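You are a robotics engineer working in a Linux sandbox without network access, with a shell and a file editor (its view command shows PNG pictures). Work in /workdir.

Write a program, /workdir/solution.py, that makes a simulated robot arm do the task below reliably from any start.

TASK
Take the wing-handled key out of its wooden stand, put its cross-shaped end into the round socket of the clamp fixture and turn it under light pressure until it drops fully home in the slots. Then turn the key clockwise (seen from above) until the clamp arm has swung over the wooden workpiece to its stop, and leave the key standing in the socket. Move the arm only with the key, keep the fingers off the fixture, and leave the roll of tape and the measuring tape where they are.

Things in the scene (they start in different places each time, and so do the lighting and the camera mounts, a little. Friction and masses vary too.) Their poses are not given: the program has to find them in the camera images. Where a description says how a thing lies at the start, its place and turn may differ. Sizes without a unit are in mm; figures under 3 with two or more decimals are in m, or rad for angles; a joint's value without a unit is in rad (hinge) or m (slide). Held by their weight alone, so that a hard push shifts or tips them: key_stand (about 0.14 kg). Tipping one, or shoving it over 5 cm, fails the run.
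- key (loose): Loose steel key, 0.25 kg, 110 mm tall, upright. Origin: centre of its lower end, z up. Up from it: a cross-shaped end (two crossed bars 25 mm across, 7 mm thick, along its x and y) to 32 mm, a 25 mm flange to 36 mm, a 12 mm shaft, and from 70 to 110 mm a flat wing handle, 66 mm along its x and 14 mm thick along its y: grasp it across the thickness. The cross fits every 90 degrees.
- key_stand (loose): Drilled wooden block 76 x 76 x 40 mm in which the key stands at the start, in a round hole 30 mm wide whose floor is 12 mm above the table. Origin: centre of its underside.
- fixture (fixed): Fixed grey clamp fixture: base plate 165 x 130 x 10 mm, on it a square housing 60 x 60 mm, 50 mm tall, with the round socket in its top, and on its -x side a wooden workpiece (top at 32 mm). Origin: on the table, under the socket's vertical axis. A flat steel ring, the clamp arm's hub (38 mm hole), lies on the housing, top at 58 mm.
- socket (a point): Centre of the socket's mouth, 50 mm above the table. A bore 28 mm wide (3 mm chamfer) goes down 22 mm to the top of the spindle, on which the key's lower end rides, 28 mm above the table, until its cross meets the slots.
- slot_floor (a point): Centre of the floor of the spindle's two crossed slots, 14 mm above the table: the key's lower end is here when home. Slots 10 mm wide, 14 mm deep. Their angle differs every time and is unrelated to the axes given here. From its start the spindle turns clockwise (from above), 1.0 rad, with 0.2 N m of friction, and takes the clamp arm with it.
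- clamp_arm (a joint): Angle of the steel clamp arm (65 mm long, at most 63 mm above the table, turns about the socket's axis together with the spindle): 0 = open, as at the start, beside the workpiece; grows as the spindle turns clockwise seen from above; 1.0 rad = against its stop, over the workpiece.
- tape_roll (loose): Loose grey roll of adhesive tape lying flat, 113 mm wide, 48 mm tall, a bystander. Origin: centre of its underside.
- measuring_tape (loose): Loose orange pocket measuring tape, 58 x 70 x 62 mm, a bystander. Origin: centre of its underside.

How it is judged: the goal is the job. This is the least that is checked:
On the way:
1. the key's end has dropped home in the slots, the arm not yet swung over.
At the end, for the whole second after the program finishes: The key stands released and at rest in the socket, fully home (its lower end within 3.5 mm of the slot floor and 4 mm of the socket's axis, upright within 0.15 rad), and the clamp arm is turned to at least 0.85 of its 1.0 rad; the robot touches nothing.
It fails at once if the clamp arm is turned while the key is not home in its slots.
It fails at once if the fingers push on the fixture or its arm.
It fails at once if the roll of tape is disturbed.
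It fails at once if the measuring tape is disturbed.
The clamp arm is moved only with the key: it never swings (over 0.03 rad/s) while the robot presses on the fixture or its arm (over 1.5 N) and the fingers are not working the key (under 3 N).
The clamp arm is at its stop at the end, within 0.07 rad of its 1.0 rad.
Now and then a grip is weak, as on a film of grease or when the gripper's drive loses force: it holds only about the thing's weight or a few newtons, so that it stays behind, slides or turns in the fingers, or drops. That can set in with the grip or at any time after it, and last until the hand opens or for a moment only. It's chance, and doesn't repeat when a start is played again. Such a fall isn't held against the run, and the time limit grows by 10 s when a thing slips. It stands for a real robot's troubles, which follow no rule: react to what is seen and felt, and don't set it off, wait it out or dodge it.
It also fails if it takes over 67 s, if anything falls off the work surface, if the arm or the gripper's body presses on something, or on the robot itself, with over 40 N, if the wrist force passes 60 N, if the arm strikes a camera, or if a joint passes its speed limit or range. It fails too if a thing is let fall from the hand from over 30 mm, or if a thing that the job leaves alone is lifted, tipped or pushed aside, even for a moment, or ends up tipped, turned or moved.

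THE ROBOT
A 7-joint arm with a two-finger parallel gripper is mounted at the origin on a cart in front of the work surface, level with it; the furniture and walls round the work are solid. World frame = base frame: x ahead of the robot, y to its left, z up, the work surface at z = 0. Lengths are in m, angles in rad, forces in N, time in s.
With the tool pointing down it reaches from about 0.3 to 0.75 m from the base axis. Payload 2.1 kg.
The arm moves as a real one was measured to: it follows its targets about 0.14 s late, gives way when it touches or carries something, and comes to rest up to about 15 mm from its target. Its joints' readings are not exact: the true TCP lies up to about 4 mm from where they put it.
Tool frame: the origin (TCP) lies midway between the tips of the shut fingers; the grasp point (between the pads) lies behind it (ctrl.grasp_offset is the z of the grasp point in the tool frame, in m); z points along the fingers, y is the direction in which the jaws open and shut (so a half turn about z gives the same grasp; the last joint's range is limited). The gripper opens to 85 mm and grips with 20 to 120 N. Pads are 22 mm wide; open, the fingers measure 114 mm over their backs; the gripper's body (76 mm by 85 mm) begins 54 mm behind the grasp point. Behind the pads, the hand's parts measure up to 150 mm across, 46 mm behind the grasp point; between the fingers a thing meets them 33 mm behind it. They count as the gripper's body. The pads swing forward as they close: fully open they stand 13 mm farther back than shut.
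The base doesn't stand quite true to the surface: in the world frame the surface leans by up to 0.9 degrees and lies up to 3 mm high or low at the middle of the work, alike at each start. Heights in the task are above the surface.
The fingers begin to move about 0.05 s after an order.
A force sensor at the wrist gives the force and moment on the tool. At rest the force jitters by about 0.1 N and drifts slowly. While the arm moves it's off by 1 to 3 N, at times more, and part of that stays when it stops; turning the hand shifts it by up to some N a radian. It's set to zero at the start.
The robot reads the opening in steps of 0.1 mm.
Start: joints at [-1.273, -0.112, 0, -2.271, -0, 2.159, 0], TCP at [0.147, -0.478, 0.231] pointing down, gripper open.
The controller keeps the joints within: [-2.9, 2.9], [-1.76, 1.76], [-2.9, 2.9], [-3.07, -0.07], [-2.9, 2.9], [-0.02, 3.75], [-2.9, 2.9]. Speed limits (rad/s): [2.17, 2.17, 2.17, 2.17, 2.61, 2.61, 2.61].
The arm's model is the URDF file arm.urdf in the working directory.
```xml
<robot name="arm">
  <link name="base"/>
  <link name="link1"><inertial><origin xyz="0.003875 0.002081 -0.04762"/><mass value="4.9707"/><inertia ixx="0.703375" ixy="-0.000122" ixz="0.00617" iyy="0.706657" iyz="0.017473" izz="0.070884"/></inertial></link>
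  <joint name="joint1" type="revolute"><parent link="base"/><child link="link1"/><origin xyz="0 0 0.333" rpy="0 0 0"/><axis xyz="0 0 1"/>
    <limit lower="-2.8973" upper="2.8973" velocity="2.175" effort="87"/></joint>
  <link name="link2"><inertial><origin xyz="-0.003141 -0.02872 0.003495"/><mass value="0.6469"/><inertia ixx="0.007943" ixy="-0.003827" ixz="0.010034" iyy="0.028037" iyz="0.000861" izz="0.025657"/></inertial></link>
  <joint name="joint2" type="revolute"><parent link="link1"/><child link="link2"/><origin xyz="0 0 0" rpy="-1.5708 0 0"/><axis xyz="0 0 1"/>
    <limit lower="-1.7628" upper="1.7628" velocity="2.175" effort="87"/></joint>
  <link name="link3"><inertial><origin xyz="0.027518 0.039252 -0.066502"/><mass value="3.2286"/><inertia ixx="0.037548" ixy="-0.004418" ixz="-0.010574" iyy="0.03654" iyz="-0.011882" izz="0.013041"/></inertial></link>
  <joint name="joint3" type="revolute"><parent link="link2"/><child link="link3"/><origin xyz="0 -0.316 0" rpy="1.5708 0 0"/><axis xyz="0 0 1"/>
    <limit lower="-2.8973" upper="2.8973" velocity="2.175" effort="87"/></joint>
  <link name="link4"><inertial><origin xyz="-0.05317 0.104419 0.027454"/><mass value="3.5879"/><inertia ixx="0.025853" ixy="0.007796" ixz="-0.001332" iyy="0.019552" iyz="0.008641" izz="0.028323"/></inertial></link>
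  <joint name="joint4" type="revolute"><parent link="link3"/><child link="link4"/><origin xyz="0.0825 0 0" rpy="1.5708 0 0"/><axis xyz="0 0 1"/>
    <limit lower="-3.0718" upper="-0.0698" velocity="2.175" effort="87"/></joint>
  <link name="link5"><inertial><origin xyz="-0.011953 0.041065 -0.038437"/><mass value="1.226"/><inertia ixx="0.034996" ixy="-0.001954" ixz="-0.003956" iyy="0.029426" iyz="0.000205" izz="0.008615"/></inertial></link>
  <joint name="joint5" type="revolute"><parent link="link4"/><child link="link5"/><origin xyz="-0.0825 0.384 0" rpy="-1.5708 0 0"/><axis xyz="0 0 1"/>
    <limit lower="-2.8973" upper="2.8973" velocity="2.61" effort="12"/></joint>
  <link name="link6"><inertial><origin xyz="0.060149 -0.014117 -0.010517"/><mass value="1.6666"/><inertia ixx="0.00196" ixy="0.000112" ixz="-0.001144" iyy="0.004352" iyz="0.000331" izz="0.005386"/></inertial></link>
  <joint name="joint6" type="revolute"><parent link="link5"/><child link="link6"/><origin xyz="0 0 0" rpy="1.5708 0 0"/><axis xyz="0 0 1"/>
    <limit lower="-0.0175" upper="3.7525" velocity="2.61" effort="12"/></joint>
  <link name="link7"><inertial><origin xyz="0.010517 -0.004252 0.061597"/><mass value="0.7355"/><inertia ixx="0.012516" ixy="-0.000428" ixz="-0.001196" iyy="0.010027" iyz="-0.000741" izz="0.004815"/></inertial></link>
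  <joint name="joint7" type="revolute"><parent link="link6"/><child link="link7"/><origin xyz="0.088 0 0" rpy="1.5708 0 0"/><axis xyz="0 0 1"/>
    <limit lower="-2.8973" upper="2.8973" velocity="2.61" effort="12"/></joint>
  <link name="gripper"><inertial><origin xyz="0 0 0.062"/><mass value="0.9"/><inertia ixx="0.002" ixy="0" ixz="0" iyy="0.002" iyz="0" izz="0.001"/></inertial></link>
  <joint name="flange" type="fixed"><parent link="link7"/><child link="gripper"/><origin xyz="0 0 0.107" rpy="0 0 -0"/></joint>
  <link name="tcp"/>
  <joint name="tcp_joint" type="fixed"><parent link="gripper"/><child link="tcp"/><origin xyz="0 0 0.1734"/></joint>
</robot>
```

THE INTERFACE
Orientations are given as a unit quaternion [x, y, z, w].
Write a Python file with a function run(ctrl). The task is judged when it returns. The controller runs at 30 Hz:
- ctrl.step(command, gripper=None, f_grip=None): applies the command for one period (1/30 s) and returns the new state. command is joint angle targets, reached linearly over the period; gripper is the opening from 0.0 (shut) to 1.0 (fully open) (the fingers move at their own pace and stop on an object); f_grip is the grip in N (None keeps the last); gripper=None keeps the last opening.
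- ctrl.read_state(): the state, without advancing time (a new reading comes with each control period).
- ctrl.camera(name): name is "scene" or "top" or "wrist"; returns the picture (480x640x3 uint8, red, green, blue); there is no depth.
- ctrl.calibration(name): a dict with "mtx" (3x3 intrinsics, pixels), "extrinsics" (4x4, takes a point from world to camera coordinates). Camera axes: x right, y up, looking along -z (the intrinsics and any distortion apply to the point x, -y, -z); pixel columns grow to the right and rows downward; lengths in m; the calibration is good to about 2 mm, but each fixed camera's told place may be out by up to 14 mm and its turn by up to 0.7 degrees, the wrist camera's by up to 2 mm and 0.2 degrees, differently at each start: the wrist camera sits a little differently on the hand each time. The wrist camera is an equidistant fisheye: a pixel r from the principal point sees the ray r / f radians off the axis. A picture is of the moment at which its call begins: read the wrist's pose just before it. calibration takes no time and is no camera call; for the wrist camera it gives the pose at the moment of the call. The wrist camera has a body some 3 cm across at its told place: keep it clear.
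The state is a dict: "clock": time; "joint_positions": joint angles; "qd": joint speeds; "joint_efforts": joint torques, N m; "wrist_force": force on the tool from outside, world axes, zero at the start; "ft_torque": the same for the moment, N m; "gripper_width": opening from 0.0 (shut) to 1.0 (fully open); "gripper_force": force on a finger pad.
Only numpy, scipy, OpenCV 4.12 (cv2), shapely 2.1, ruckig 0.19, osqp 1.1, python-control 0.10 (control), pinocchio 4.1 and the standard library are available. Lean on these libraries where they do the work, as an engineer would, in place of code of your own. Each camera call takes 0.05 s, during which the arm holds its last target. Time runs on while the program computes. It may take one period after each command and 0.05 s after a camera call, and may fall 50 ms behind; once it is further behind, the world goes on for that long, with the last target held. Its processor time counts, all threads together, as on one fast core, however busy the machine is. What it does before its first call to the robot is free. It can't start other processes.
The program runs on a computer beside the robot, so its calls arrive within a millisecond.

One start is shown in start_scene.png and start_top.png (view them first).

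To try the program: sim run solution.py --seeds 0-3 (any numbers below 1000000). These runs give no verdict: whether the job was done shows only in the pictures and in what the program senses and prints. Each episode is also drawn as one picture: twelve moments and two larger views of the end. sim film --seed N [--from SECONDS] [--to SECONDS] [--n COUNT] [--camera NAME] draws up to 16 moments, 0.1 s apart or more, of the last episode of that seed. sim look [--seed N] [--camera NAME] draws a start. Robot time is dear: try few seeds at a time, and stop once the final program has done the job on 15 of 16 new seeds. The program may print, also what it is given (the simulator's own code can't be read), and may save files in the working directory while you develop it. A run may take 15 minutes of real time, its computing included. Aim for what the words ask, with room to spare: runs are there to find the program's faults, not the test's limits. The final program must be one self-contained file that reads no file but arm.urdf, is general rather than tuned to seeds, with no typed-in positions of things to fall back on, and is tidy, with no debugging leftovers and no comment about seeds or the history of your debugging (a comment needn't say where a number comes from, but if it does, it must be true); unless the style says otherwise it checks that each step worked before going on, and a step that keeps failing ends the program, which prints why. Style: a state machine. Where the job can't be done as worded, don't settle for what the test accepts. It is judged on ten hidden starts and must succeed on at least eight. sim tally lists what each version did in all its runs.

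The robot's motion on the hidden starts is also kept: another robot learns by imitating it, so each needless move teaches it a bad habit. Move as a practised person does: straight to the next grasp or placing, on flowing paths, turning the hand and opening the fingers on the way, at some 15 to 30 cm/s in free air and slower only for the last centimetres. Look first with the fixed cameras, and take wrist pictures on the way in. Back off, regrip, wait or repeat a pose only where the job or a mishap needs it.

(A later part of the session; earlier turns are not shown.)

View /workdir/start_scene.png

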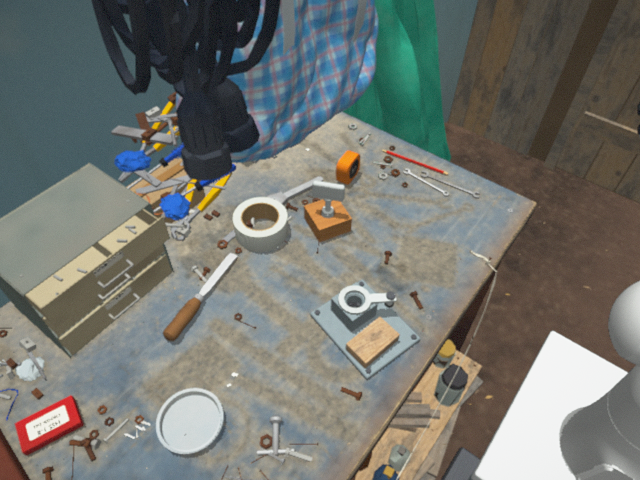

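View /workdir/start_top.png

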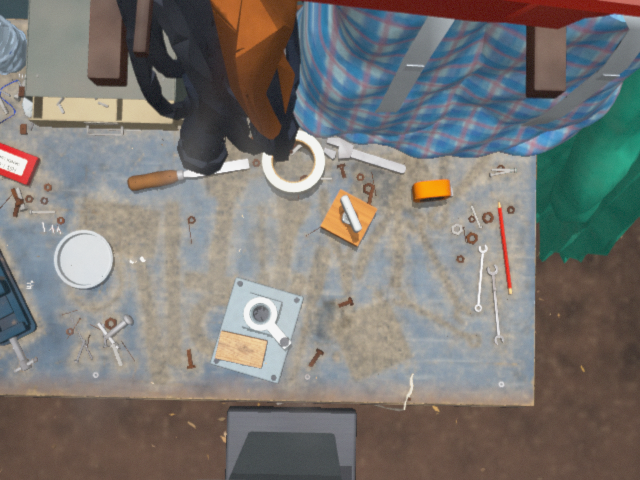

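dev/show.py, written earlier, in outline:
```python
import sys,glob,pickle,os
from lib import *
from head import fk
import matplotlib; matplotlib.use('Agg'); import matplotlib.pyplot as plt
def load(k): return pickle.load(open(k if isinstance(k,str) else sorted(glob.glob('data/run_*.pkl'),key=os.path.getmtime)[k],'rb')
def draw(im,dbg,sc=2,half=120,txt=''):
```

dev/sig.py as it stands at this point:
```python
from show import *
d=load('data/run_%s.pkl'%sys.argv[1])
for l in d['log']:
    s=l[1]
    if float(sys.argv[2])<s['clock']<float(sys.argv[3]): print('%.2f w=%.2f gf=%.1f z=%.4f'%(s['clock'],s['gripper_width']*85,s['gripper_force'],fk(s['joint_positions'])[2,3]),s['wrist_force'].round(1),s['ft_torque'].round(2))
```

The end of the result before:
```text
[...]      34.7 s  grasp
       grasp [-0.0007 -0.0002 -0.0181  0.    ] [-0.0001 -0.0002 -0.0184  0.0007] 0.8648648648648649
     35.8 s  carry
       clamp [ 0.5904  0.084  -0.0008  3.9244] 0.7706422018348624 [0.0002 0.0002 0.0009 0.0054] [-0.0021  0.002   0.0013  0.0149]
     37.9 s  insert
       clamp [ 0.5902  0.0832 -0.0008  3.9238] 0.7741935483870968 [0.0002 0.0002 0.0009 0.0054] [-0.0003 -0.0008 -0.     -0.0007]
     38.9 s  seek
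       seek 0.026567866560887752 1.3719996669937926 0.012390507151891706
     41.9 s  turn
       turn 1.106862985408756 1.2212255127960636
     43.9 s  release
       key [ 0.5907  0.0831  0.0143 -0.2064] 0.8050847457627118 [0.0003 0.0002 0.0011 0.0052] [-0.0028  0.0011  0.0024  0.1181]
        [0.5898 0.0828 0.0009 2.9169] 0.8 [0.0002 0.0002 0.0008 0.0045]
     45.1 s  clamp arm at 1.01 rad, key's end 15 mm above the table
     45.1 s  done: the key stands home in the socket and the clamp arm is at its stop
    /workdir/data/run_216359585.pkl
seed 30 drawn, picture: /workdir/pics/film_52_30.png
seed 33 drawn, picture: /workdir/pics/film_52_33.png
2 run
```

```bash
cd /workdir; cat > dev/js.py <<'E'
from show import *
d=load('data/run_%s.pkl'%sys.argv[1]);L=d['log'];lim=np.array([2.17]*4+[2.61]*3)
for l in L:
    r=np.abs(l[1]['qd'])/lim
    if r.max()>float(sys.argv[2]): print('%.2f'%l[1]['clock'],l[1]['qd'].round(2),l[1]['joint_positions'].round(2))
E
python3 dev/js.py 216370957 0.7; python3 dev/js.py 216359585 0.7; python3 dev/show.py 216370957 0 29; sim film --seed 30 --from 19 --to 28 --n 16
```

View /workdir/dev/a.png

View /workdir/dev/b.png

```text
9.78 [ 1.26 -0.61 -0.07 -1.22 -0.44  0.42 -2.61] [-1.25 -0.12 -0.   -2.29 -0.01  2.17 -0.08]
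9.82 [ 2.19 -1.07  0.08 -2.09 -0.17  0.74 -2.61] [-1.19 -0.15 -0.   -2.35 -0.02  2.19 -0.17]
9.85 [ 2.2  -1.19  0.47 -2.16  0.31  0.72 -2.62] [-1.12 -0.19  0.01 -2.42 -0.02  2.21 -0.26]
9.88 [ 2.01 -1.21  0.46 -1.92  0.47  0.64 -1.64] [-1.05 -0.23  0.02 -2.49 -0.    2.24 -0.33]
9.92 [ 1.53 -1.16  0.25 -1.48  0.04  0.4  -0.34] [-0.99 -0.27  0.04 -2.55  0.01  2.26 -0.37]
10.05 [-0.22 -0.51 -0.51 -0.2   0.01  0.02 -1.89] [-0.93 -0.39  0.01 -2.64 -0.01  2.27 -0.5 ]
26.12 [-0.46 -0.39 -0.   -0.49  0.66  1.07 -1.88] [ 0.59  0.27 -0.   -2.07 -0.81  2.4   1.76]
26.15 [-0.44 -0.34  0.   -0.43  0.78  0.99 -2.  ] [ 0.58  0.26 -0.   -2.08 -0.78  2.43  1.7 ]
26.18 [-0.43 -0.29  0.   -0.37  0.93  0.9  -2.13] [ 0.56  0.25 -0.   -2.1  -0.75  2.46  1.63]
26.22 [-0.4  -0.25 -0.   -0.31  1.09  0.8  -2.27] [ 0.55  0.24 -0.   -2.11 -0.72  2.49  1.56]
26.25 [-0.38 -0.21  0.   -0.25  1.24  0.68 -2.42] [ 0.54  0.23 -0.   -2.12 -0.68  2.52  1.48]
26.28 [-0.35 -0.18  0.   -0.2   1.38  0.56 -2.55] [ 0.53  0.22 -0.   -2.12 -0.64  2.54  1.39]
26.32 [-0.31 -0.14 -0.   -0.13  1.48  0.42 -2.61] [ 0.51  0.22 -0.   -2.13 -0.59  2.55  1.31]
26.35 [-0.28 -0.11 -0.   -0.06  1.55  0.27 -2.61] [ 0.5   0.22 -0.   -2.13 -0.54  2.57  1.22]
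26.38 [-0.25 -0.07 -0.    0.01  1.59  0.13 -2.61] [ 0.5   0.21 -0.   -2.13 -0.49  2.57  1.13]
26.42 [-0.21 -0.05 -0.    0.06  1.6  -0.01 -2.61] [ 0.49  0.21 -0.   -2.13 -0.43  2.57  1.05]
26.45 [-0.19 -0.01 -0.    0.14  1.58 -0.13 -2.61] [ 0.48  0.21 -0.   -2.13 -0.38  2.57  0.96]
26.48 [-0.17  0.03  0.    0.22  1.54 -0.31 -2.61] [ 0.48  0.21 -0.   -2.12 -0.33  2.57  0.87]
26.52 [-0.15  0.05  0.    0.3   1.47 -0.48 -2.61] [ 0.47  0.21 -0.   -2.11 -0.28  2.55  0.79]
26.55 [-0.15  0.09 -0.    0.39  1.38 -0.61 -2.61] [ 0.46  0.21 -0.   -2.1  -0.23  2.53  0.7 ]
26.58 [-0.16  0.12  0.    0.47  1.27 -0.7  -2.61] [ 0.46  0.22 -0.   -2.09 -0.19  2.51  0.61]
26.62 [-0.17  0.16  0.    0.54  1.13 -0.78 -2.47] [ 0.45  0.22 -0.   -2.07 -0.15  2.49  0.53]
26.65 [-0.18  0.21  0.    0.61  0.94 -0.85 -2.18] [ 0.45  0.23 -0.   -2.05 -0.11  2.46  0.45]
26.68 [-0.18  0.26  0.    0.65  0.73 -0.91 -1.92] [ 0.44  0.24 -0.   -2.03 -0.08  2.43  0.38]
32.48 [ 1.18 -0.7  -0.13 -1.04  0.07 -0.06 -2.59] [-1.25 -0.12 -0.   -2.29  0.    2.16 -0.06]
32.51 [ 2.03 -1.29 -0.03 -1.8   0.25  0.04 -2.02] [-1.2  -0.16 -0.   -2.34  0.01  2.16 -0.14]
32.54 [ 2.19 -1.58  0.29 -2.    0.14  0.24  0.42] [-1.13 -0.21 -0.   -2.4   0.01  2.17 -0.17]
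32.58 [ 2.02 -1.61  0.45 -1.78 -0.08  0.34  1.86] [-1.06 -0.26  0.01 -2.47  0.01  2.18 -0.13]
32.61 [ 1.56 -1.49  0.44 -1.35 -0.31  0.22  1.36] [-1.   -0.31  0.03 -2.52  0.01  2.19 -0.07]
40.68 [ 1.   -0.62 -0.11 -0.93 -0.01 -0.04 -2.58] [-1.26 -0.12 -0.   -2.29  0.    2.16 -0.05]
40.72 [ 1.73 -1.16 -0.03 -1.63  0.17  0.05 -1.84] [-1.21 -0.15 -0.   -2.33  0.    2.16 -0.13]
40.75 [ 2.   -1.44  0.14 -1.85  0.1   0.23  0.41] [-1.15 -0.2  -0.   -2.39  0.01  2.17 -0.16]
40.78 [ 1.83 -1.49  0.33 -1.67 -0.04  0.32  1.6 ] [-1.08 -0.25  0.   -2.45  0.01  2.18 -0.12]
48.97 [ 1.15 -0.69 -0.13 -1.02  0.13 -0.05 -2.6 ] [-1.25 -0.12 -0.   -2.29  0.    2.16 -0.06]
49.00 [ 1.98 -1.27 -0.02 -1.77  0.32  0.03 -2.02] [-1.2  -0.16 -0.   -2.34  0.01  2.16 -0.14]
49.03 [ 2.18 -1.55  0.25 -1.98  0.12  0.24  0.4 ] [-1.13 -0.2  -0.   -2.4   0.02  2.17 -0.17]
49.07 [ 2.   -1.59  0.43 -1.76 -0.11  0.34  1.81] [-1.06 -0.26  0.01 -2.46  0.02  2.18 -0.13]
49.10 [ 1.52 -1.47  0.44 -1.34 -0.32  0.22  1.34] [-1.   -0.31  0.02 -2.51  0.01  2.19 -0.07]
57.17 [ 1.   -0.63 -0.11 -0.93 -0.02 -0.05 -2.57] [-1.26 -0.12 -0.   -2.29  0.    2.16 -0.05]
57.21 [ 1.73 -1.16 -0.03 -1.63  0.09  0.05 -1.82] [-1.21 -0.15 -0.   -2.33  0.    2.16 -0.13]
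57.24 [ 2.   -1.43  0.14 -1.85  0.07  0.23  0.43] [-1.15 -0.2  -0.   -2.39  0.01  2.17 -0.15]
57.27 [ 1.83 -1.49  0.33 -1.67 -0.01  0.32  1.6 ] [-1.08 -0.25  0.   -2.45  0.01  2.18 -0.12]
9.44 [ 1.67 -0.41 -0.21 -1.    0.34  0.52  0.72] [-1.24 -0.12 -0.   -2.29  0.01  2.17  0.01]
9.47 [ 2.19 -0.67  0.48 -1.64  0.19  0.8   1.6 ] [-1.17 -0.14 -0.   -2.33  0.02  2.19  0.05]
9.51 [ 2.21 -0.69  0.99 -1.67 -0.03  0.79  2.24] [-1.1  -0.16  0.02 -2.39  0.02  2.22  0.12]
9.54 [ 2.19 -0.6   0.88 -1.34 -0.22  0.59  2.31] [-1.03 -0.18  0.05 -2.44  0.01  2.25  0.19]
9.57 [ 2.17 -0.53  0.23 -0.91 -0.24  0.32  1.81] [-0.96 -0.2   0.07 -2.48  0.    2.26  0.26]
9.61 [ 1.76 -0.51 -0.35 -0.56 -0.11  0.08  0.99] [-0.89 -0.22  0.07 -2.5  -0.    2.27  0.31]
18.18 [ 0.47 -0.12 -0.01 -0.34 -0.03  0.23 -2.59] [-1.26 -0.11  0.   -2.28 -0.    2.16 -0.06]
18.21 [ 0.88 -0.22  0.02 -0.65  0.01  0.4  -2.54] [-1.24 -0.12  0.   -2.29 -0.    2.17 -0.15]
33.67 [-0.59 -0.46  0.   -0.5   0.54  1.14 -1.9 ] [-0.26 -0.02 -0.   -2.44 -0.86  2.42  1.89]
33.71 [-0.57 -0.4   0.   -0.45  0.69  1.07 -2.08] [-0.28 -0.04 -0.   -2.45 -0.84  2.46  1.82]
33.74 [-0.56 -0.35 -0.   -0.39  0.82  1.   -2.21] [-0.3  -0.05 -0.   -2.47 -0.82  2.49  1.75]
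33.77 [-0.53 -0.31 -0.   -0.34  0.98  0.91 -2.33] [-0.32 -0.06 -0.   -2.48 -0.79  2.53  1.67]
33.81 [-0.5  -0.26  0.   -0.29  1.16  0.81 -2.48] [-0.33 -0.07 -0.   -2.49 -0.75  2.55  1.59]
33.84 [-0.46 -0.22  0.   -0.24  1.34  0.69 -2.61] [-0.35 -0.08 -0.   -2.5  -0.71  2.58  1.51]
33.88 [-0.41 -0.18  0.   -0.18  1.46  0.55 -2.61] [-0.36 -0.08 -0.   -2.5  -0.66  2.6   1.42]
33.91 [-0.35 -0.15 -0.   -0.13  1.56  0.41 -2.61] [-0.38 -0.09 -0.   -2.51 -0.61  2.62  1.34]
33.94 [-0.29 -0.11 -0.   -0.07  1.63  0.25 -2.61] [-0.39 -0.09 -0.   -2.51 -0.56  2.63  1.25]
33.98 [-0.24 -0.07  0.    0.01  1.68  0.09 -2.61] [-0.4  -0.1  -0.   -2.51 -0.5   2.63  1.16]
34.01 [-0.19 -0.04 -0.    0.06  1.71 -0.   -2.61] [-0.4  -0.1  -0.   -2.51 -0.45  2.63  1.07]
34.04 [-0.16  0.   -0.    0.13  1.68 -0.16 -2.61] [-0.41 -0.1  -0.   -2.51 -0.39  2.63  0.99]
34.08 [-0.14  0.02  0.    0.21  1.62 -0.35 -2.61] [-0.41 -0.1  -0.   -2.5  -0.34  2.62  0.9 ]
34.11 [-0.14  0.05 -0.    0.29  1.53 -0.51 -2.61] [-0.42 -0.1  -0.   -2.49 -0.28  2.61  0.81]
34.14 [-0.15  0.08 -0.    0.37  1.42 -0.62 -2.61] [-0.42 -0.1  -0.   -2.48 -0.23  2.59  0.73]
34.17 [-0.17  0.12  0.    0.44  1.29 -0.7  -2.61] [-0.43 -0.09 -0.   -2.47 -0.19  2.57  0.64]
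34.21 [-0.19  0.17  0.    0.51  1.16 -0.76 -2.61] [-0.44 -0.09 -0.   -2.45 -0.15  2.54  0.55]
34.24 [-0.21  0.22 -0.    0.55  1.03 -0.82 -2.61] [-0.44 -0.08 -0.   -2.44 -0.11  2.52  0.47]
34.27 [-0.23  0.27  0.    0.58  0.89 -0.84 -2.61] [-0.45 -0.07 -0.   -2.42 -0.08  2.49  0.38]
34.31 [-0.23  0.32 -0.    0.58  0.72 -0.82 -2.33] [-0.46 -0.06 -0.   -2.4  -0.05  2.46  0.29]
picture: /workdir/pics/part_0_30.png
```

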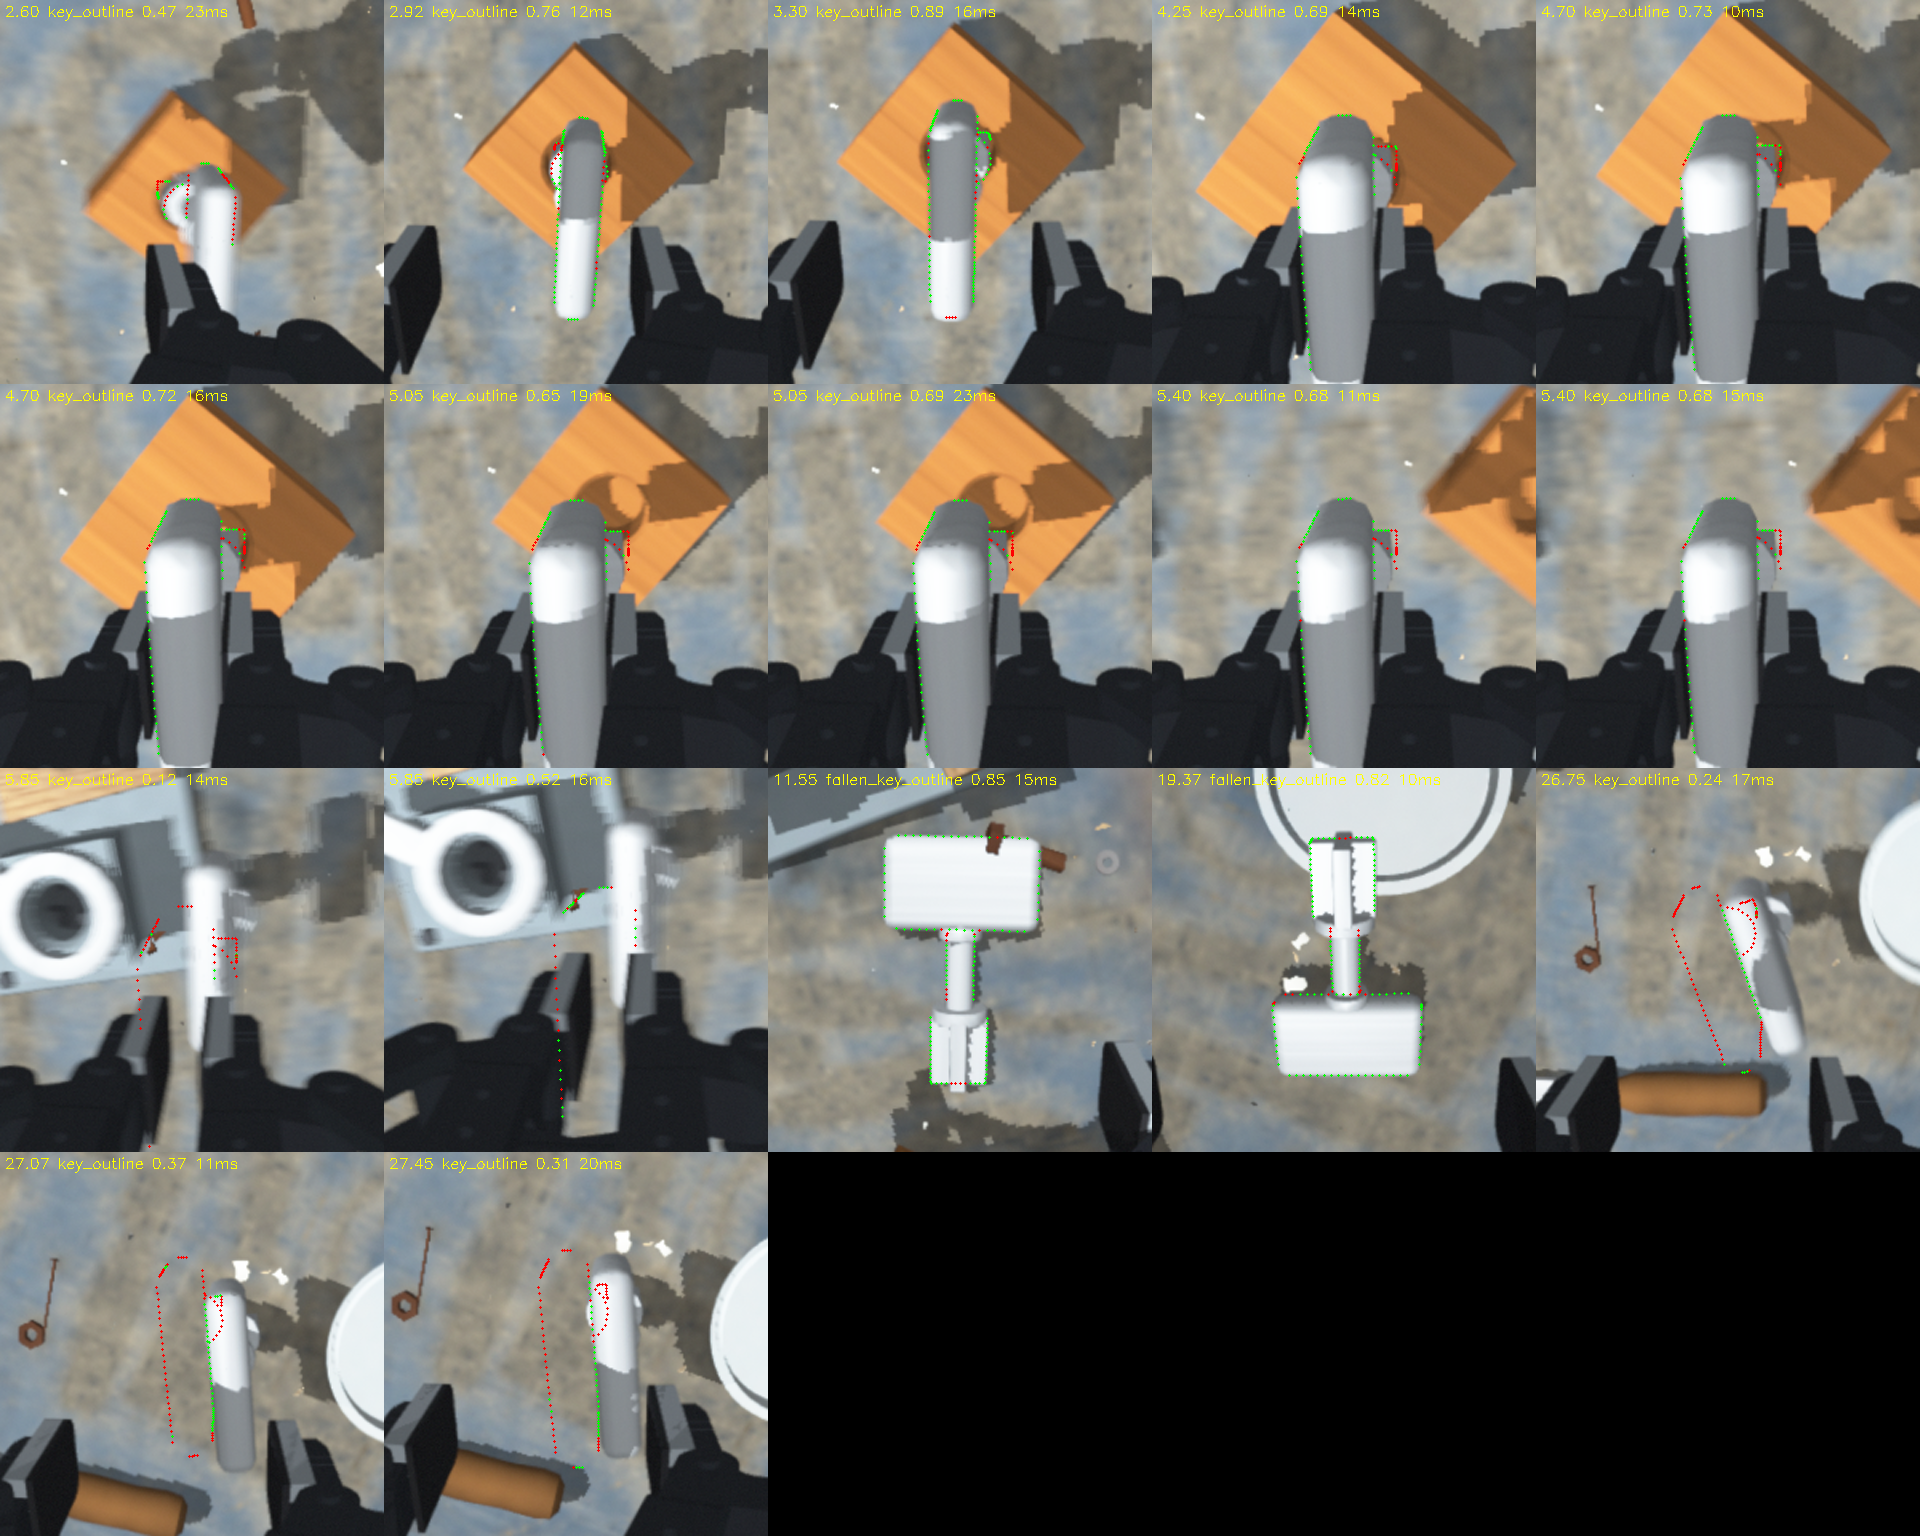

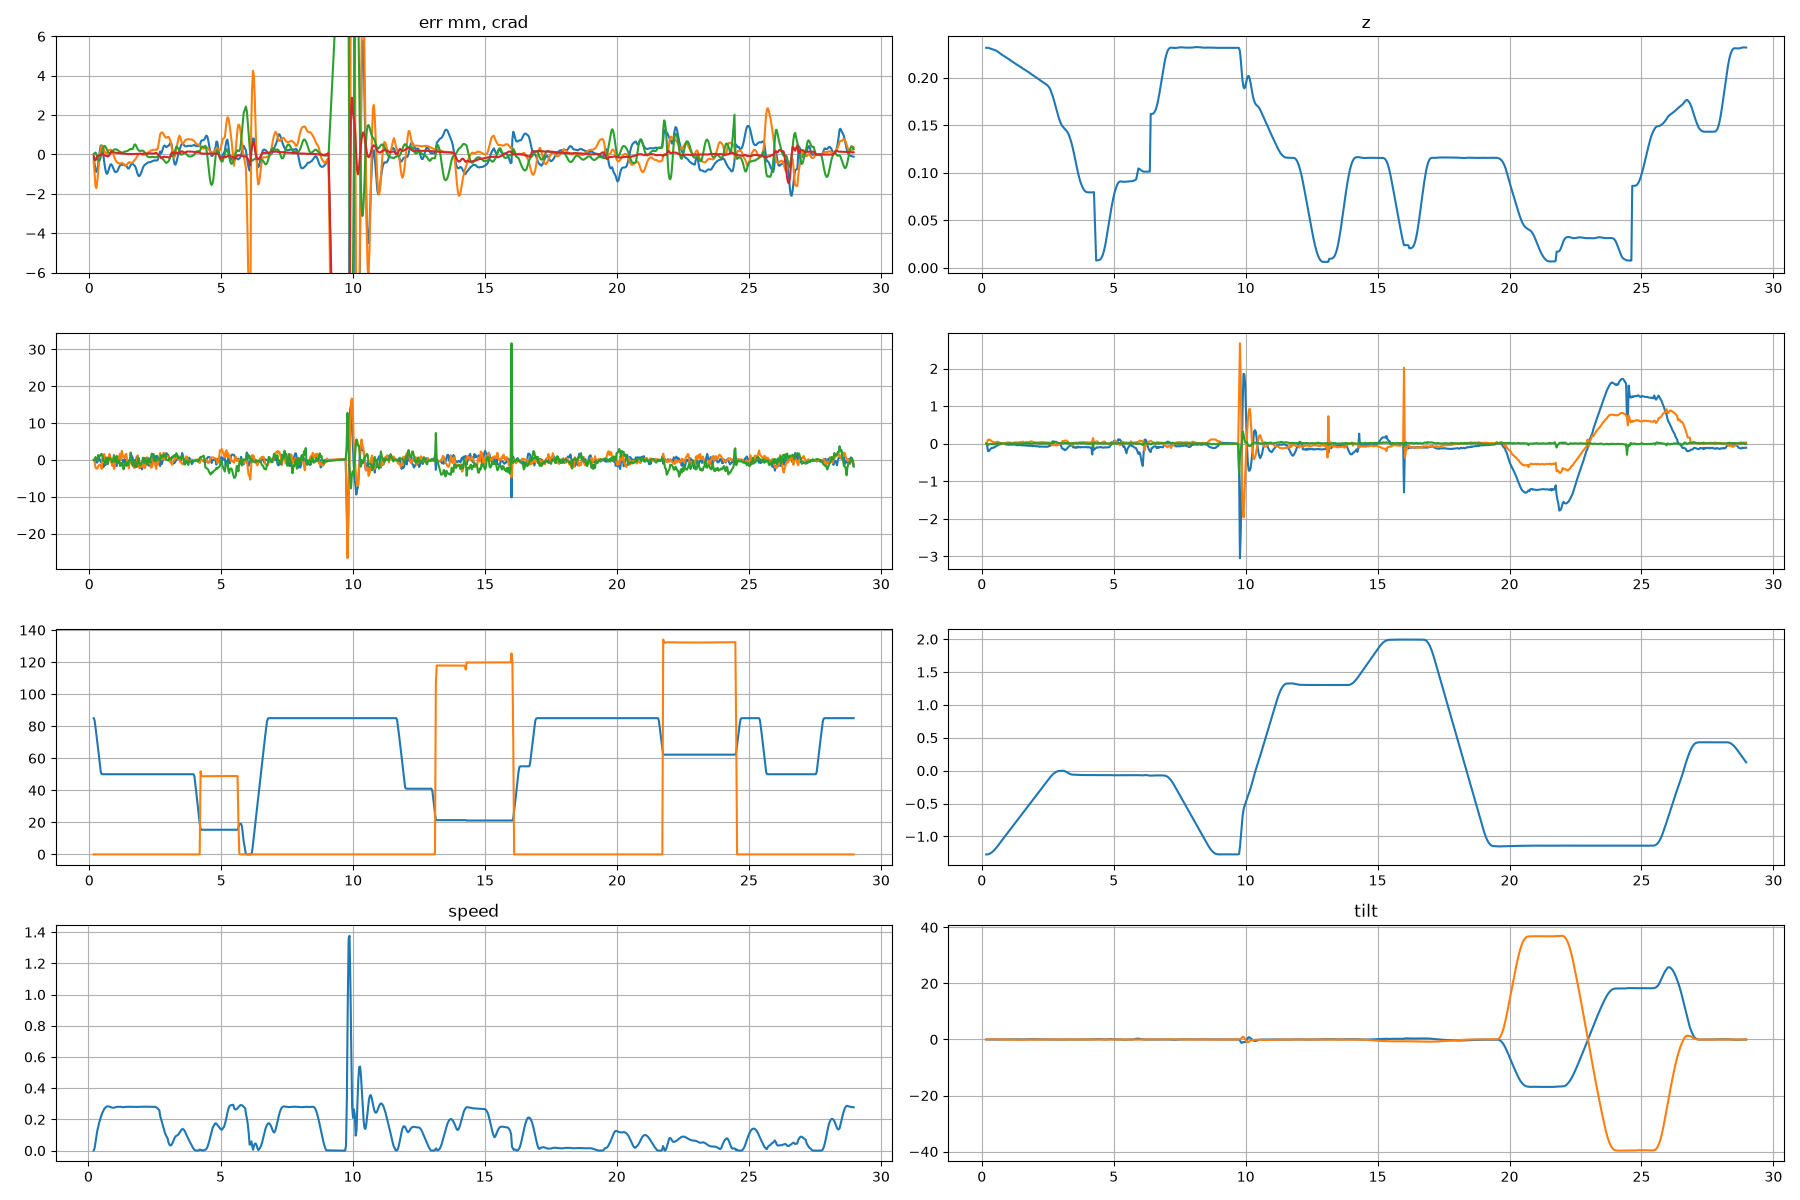

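```bash
cd /workdir; python3 dev/sig.py 216359585 12.0 15 | awk 'NR%3==0'; python3 dev/sig.py 216359585 31.3 32.3; cat > dev/cal3.py <<'E'
from show import *
import lib
np.set_printoptions(precision=2,suppress=True,linewidth=200)
def place(h):
    T=np.eye(4);T[:3,:3]=POINT_DOWN@pin.rpy.rpyToMatrix(h[4],h[3],0);T[:3,3]=h[:3]-T[:3,:3]@HANDLE_CENTRE;return T
for f in sorted(glob.glob('data/run_*.pkl'),key=os.path.getmtime)[3:]:
    d=load(f);B=[];W=[];K=[]
    for i,(n,im,c,st) in enumerate(d['pics']):
        if n!='wrist':continue
        v=View(im,c,fk(st['joint_positions']),st['gripper_width']*.085)
        if v.width<.017 and st['gripper_force']>15 and len(B)<4:
            x,s,e=lib.fit_outline(v,key_outline,lambda h:v.hand@place(h),[0,0,-.018,0,0],[.001,.001,.004,.02,.02],lambda p:behind_hand(p,v)); B.append([*(x*1e3),s]);W.append(v.width*1e3)
    print(f[-13:],np.round(W,1),np.median(B,0),np.std(B,0)[:5])
E
python3 dev/cal3.py
```

```text
12.09 w=27.95 gf=0.0 z=0.0798 [-1.1  0.6 -0.5] [-0.05  0.03  0.  ]
12.19 w=27.95 gf=0.0 z=0.0640 [0.4 1.1 0.1] [-0.03  0.04 -0.  ]
12.29 w=27.95 gf=0.0 z=0.0489 [-1.  -1.2  0.6] [-0.03  0.03  0.  ]
12.39 w=27.95 gf=0.0 z=0.0344 [-0.4 -1.4  0.6] [-0.04  0.02 -0.  ]
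12.49 w=27.95 gf=0.0 z=0.0213 [ 0.2 -0.1  0.2] [-0.03  0.05 -0.  ]
12.59 w=27.95 gf=0.0 z=0.0115 [ 0.6  0.4 -0.6] [-0.04  0.03 -0.  ]
12.69 w=27.95 gf=0.0 z=0.0057 [-0.5 -0.8 -1.1] [-0.04  0.03  0.  ]
12.79 w=27.95 gf=0.0 z=0.0037 [-0.3 -0.  -0.1] [-0.03  0.02  0.  ]
12.89 w=22.08 gf=0.0 z=0.0036 [-0.3  0.  -0.2] [-0.04  0.06 -0.01]
12.99 w=8.46 gf=90.3 z=0.0037 [-0.9 -0.   3.7] [ 0.01  0.34 -0.  ]
13.09 w=7.52 gf=117.6 z=0.0041 [-0.2 -0.4 -2. ] [-0.02  0.07 -0.01]
13.19 w=7.52 gf=117.6 z=0.0055 [ 0.4 -0.1 -2.8] [-0.    0.08 -0.  ]
13.29 w=7.52 gf=117.6 z=0.0114 [-0.2 -0.  -4.3] [-0.    0.08  0.  ]
13.39 w=7.52 gf=117.6 z=0.0237 [-0.4 -0.4 -4.1] [-0.    0.05  0.  ]
13.49 w=7.52 gf=117.8 z=0.0415 [ 0.7  0.3 -3.1] [-0.01  0.05  0.  ]
13.59 w=7.52 gf=118.0 z=0.0618 [-0.7 -2.3 -2.8] [-0.06  0.01 -0.05]
13.69 w=7.52 gf=118.0 z=0.0807 [-0.5 -0.  -3. ] [0.04 0.07 0.01]
13.79 w=7.52 gf=118.0 z=0.0964 [ 0.9  0.2 -2.9] [ 0.14 -0.01  0.03]
13.89 w=7.52 gf=118.0 z=0.1068 [ 0.3  1.  -2.5] [ 0.15 -0.07  0.03]
13.99 w=7.52 gf=118.0 z=0.1113 [ 0.4  0.8 -1.2] [ 0.18 -0.06  0.02]
14.09 w=7.52 gf=118.0 z=0.1121 [-0.9  3.4 -3.6] [0.09 0.01 0.01]
14.19 w=7.52 gf=118.0 z=0.1121 [ 0.5  1.4 -2.8] [ 0.03  0.01 -0.01]
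14.29 w=7.52 gf=118.0 z=0.1124 [-0.5 -1.7 -4.2] [ 0.01  0.02 -0.01]
14.39 w=7.52 gf=118.0 z=0.1127 [ 1.  -0.4 -0.4] [ 0.03 -0.01 -0.01]
14.49 w=7.52 gf=118.0 z=0.1126 [-0.2 -0.1 -3.3] [ 0.03 -0.01 -0.  ]
14.59 w=7.52 gf=118.0 z=0.1125 [ 0.4 -1.  -4.3] [-0.01 -0.   -0.01]
14.69 w=7.52 gf=118.0 z=0.1126 [ 2.  -0.3 -4. ] [-0.1   0.03 -0.03]
14.79 w=7.52 gf=118.0 z=0.1127 [-2.1 -1.9 -3.4] [-0.39  0.26 -0.03]
14.89 w=9.04 gf=69.6 z=0.1127 [ 1.   1.1 -1.7] [ 0.21 -0.16  0.02]
14.99 w=23.25 gf=0.0 z=0.1127 [ 0.3  0.  -0.3] [0.03 0.   0.02]
31.31 w=62.48 gf=135.1 z=0.1064 [-0.   2.1 -1.2] [ 1.34 -0.74  0.  ]
31.34 w=62.48 gf=135.1 z=0.1069 [ 1.1  2.4 -1.4] [ 1.39 -0.77 -0.  ]
31.38 w=62.48 gf=135.1 z=0.1074 [-0.2  1.4 -1.4] [ 1.45 -0.79  0.  ]
31.41 w=62.48 gf=135.1 z=0.1078 [ 0.5  0.5 -1.5] [ 1.51 -0.83 -0.01]
31.44 w=62.48 gf=135.2 z=0.1081 [ 1.1  0.  -2.6] [ 1.55 -0.85  0.  ]
31.48 w=62.48 gf=135.2 z=0.1083 [ 0.9  0.6 -3.1] [ 1.6  -0.88  0.01]
31.51 w=62.48 gf=135.2 z=0.1084 [ 0.5  0.8 -3.4] [ 1.65 -0.9   0.  ]
31.54 w=62.48 gf=135.2 z=0.1085 [ 0.  -0.2 -3.9] [ 1.68 -0.91  0.01]
31.57 w=62.48 gf=135.2 z=0.1084 [-0.2 -0.8 -3. ] [ 1.69 -0.92  0.01]
31.61 w=62.48 gf=135.2 z=0.1082 [ 0.   0.4 -2.8] [ 1.69 -0.92  0.01]
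31.64 w=62.48 gf=135.2 z=0.1077 [ 0.1  0.  -2.2] [ 1.68 -0.9   0.01]
31.68 w=62.48 gf=135.2 z=0.1068 [ 0.2  0.5 -1.4] [ 1.65 -0.9   0.01]
31.71 w=62.48 gf=135.2 z=0.1054 [-0.6 -0.6 -1.5] [ 1.62 -0.87 -0.02]
31.74 w=62.48 gf=135.3 z=0.1035 [-0.3  0.4 -3.1] [ 1.67 -0.91  0.01]
31.77 w=62.48 gf=135.3 z=0.1013 [-1.4 -0.1 -2.4] [ 1.65 -0.91  0.  ]
31.81 w=62.48 gf=135.3 z=0.0989 [-0.7  0.6 -2.6] [ 1.65 -0.9  -0.  ]
31.84 w=62.48 gf=135.3 z=0.0963 [-0.6 -0.2 -2.3] [ 1.69 -0.92 -0.  ]
31.88 w=62.48 gf=135.3 z=0.0938 [ 1.2  0.3 -2. ] [ 1.74 -0.94  0.  ]
31.91 w=62.48 gf=135.3 z=0.0914 [ 0.7  0.1 -3.5] [ 1.78 -0.96  0.  ]
31.94 w=62.48 gf=135.9 z=0.0911 [-0.3  0.7  3. ] [ 0.76 -0.27 -0.1 ]
31.98 w=62.48 gf=135.7 z=0.0913 [ 0.9 -0.5 -0.1] [ 1.25 -0.73  0.09]
32.01 w=62.48 gf=135.7 z=0.0912 [ 0.5 -0.5  1.2] [ 1.09 -0.58  0.03]
32.04 w=62.48 gf=135.6 z=0.0911 [-0.5 -0.2  2.3] [ 0.83 -0.35 -0.1 ]
32.08 w=64.01 gf=73.4 z=0.0911 [ 0.6 -0.5 -2.2] [ 1.58 -0.95  0.08]
32.11 w=68.24 gf=0.0 z=0.0907 [-0.1  0.8 -0.4] [ 1.37 -0.72 -0.05]
32.14 w=72.82 gf=0.0 z=0.0908 [ 0.4  0.5 -0.3] [ 1.32 -0.7  -0.02]
32.17 w=77.28 gf=0.0 z=0.0911 [ 0.1  0.  -0.1] [ 1.27 -0.7  -0.  ]
32.21 w=81.51 gf=0.0 z=0.0913 [ 0.1 -0.4 -0.2] [ 1.22 -0.69  0.02]
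32.24 w=84.56 gf=0.0 z=0.0914 [ 0.2 -0.1 -0.4] [ 1.2  -0.7   0.03]
32.27 w=84.91 gf=0.0 z=0.0914 [-0.3  0.3 -0.5] [ 1.26 -0.68 -0.03]
215760352.pkl [13.4 13.4 13.4 13.4] [ -0.67   0.99 -18.36   7.89  -1.41   0.92] [0.06 0.01 0.53 1.41 7.66]
215763469.pkl [14.1 14.  14.  14. ] [  0.46  -0.8  -18.46   0.7   -8.14   0.91] [0.04 0.02 0.16 0.39 2.55]
215763513.pkl [13.4 13.4 13.4 13.4] [ -0.46  -0.37 -17.92   6.46   1.     0.82] [0.05 0.02 0.11 0.12 0.43]
215765290.pkl [14.6 14.4 14.4 14.4] [ -0.59  -0.26 -18.18   5.62  -0.56   0.89] [0.04 0.01 0.12 0.85 0.19]
215781406.pkl [13.4 13.4 13.4 13.4] [ -0.07  -0.71 -17.54   7.09   2.03   0.95] [0.02 0.02 0.12 1.38 1.17]
215785891.pkl [13.4 13.4 13.4 13.4] [ -0.57   0.38 -18.24   5.92  -0.67   0.9 ] [0.02 0.03 0.06 0.17 0.95]
215888626.pkl [13.4 13.4 13.4 13.4] [  0.19  -0.65 -18.11  -3.48  -2.3    0.89] [0.12 0.02 0.31 1.22 4.  ]
215889387.pkl [13.4 13.4 13.4 13.4] [ -0.26  -0.14 -17.84   9.06  -0.52   0.96] [0.05 0.01 0.15 0.74 1.56]
215893669.pkl [13.4 13.4 13.4 13.4] [ -0.27   0.02 -17.58   4.83   2.25   0.85] [0.05 0.02 0.2  1.24 0.34]
215901914.pkl [14.4 14.3 14.3 14.3] [ -0.37  -0.78 -17.36   8.23  -6.01   0.94] [0.06 0.04 0.24 0.39 2.2 ]
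215913821.pkl [13.4 13.4 13.4 13.4] [ -0.17  -0.29 -16.69   9.14   3.42   0.94] [0.05 0.04 0.36 0.99 1.23]
215918452.pkl [13.3 13.3 13.3 13.3] [ -0.22  -0.16 -17.92  -4.76   0.67   0.91] [0.03 0.02 0.08 0.38 0.56]
215919072.pkl [14.4 14.3 14.3 14.3] [ -0.08  -0.64 -19.02  11.98 -10.24   0.92] [0.03 0.02 0.09 0.13 0.76]
215926501.pkl [13.4 13.4 13.4 13.4] [ -0.24  -0.37 -18.04   4.73   1.59   0.85] [0.12 0.04 0.23 1.49 3.72]
216007724.pkl [14.4 14.3 14.3 14.3] [  0.68  -1.75 -19.67  -0.42 -10.34   0.82] [0.1  0.02 0.07 1.55 2.35]
216010076.pkl [15.4 15.4 15.4] [  0.42  -0.55 -22.07   3.45 -18.36   0.85] [0.05 0.02 0.27 1.68 0.93]
216010836.pkl [15.4 15.4 15.4 15.4] [ -0.03  -0.54 -20.59  13.89 -25.55   0.92] [0.07 0.02 0.12 0.67 0.43]
216013459.pkl [15.3 15.2 15.2] [ -0.85   0.09 -21.52   2.88  -5.32   0.93] [0.08 0.01 0.11 2.28 0.6 ]
216026633.pkl [14.1 14.  14.  14. ] [ -0.66  -0.64 -17.42   6.57  -3.44   0.91] [0.08 0.04 0.22 1.47 0.4 ]
216027983.pkl [14.3 14.2 14.2 14.2] [ -0.2    0.47 -20.24   5.38  -5.27   0.88] [0.04 0.04 0.17 2.18 1.04]
216359585.pkl [15.3 15.3 15.3 15. ] [  0.44  -0.65 -21.53   3.47 -20.51   0.84] [0.29 0.1  0.56 2.08 6.48]
216370957.pkl [15.4 15.4 15.4 15.4] [  0.03  -0.55 -20.68  11.73 -25.81   0.92] [0.09 0.02 0.12 1.48 0.33]
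```

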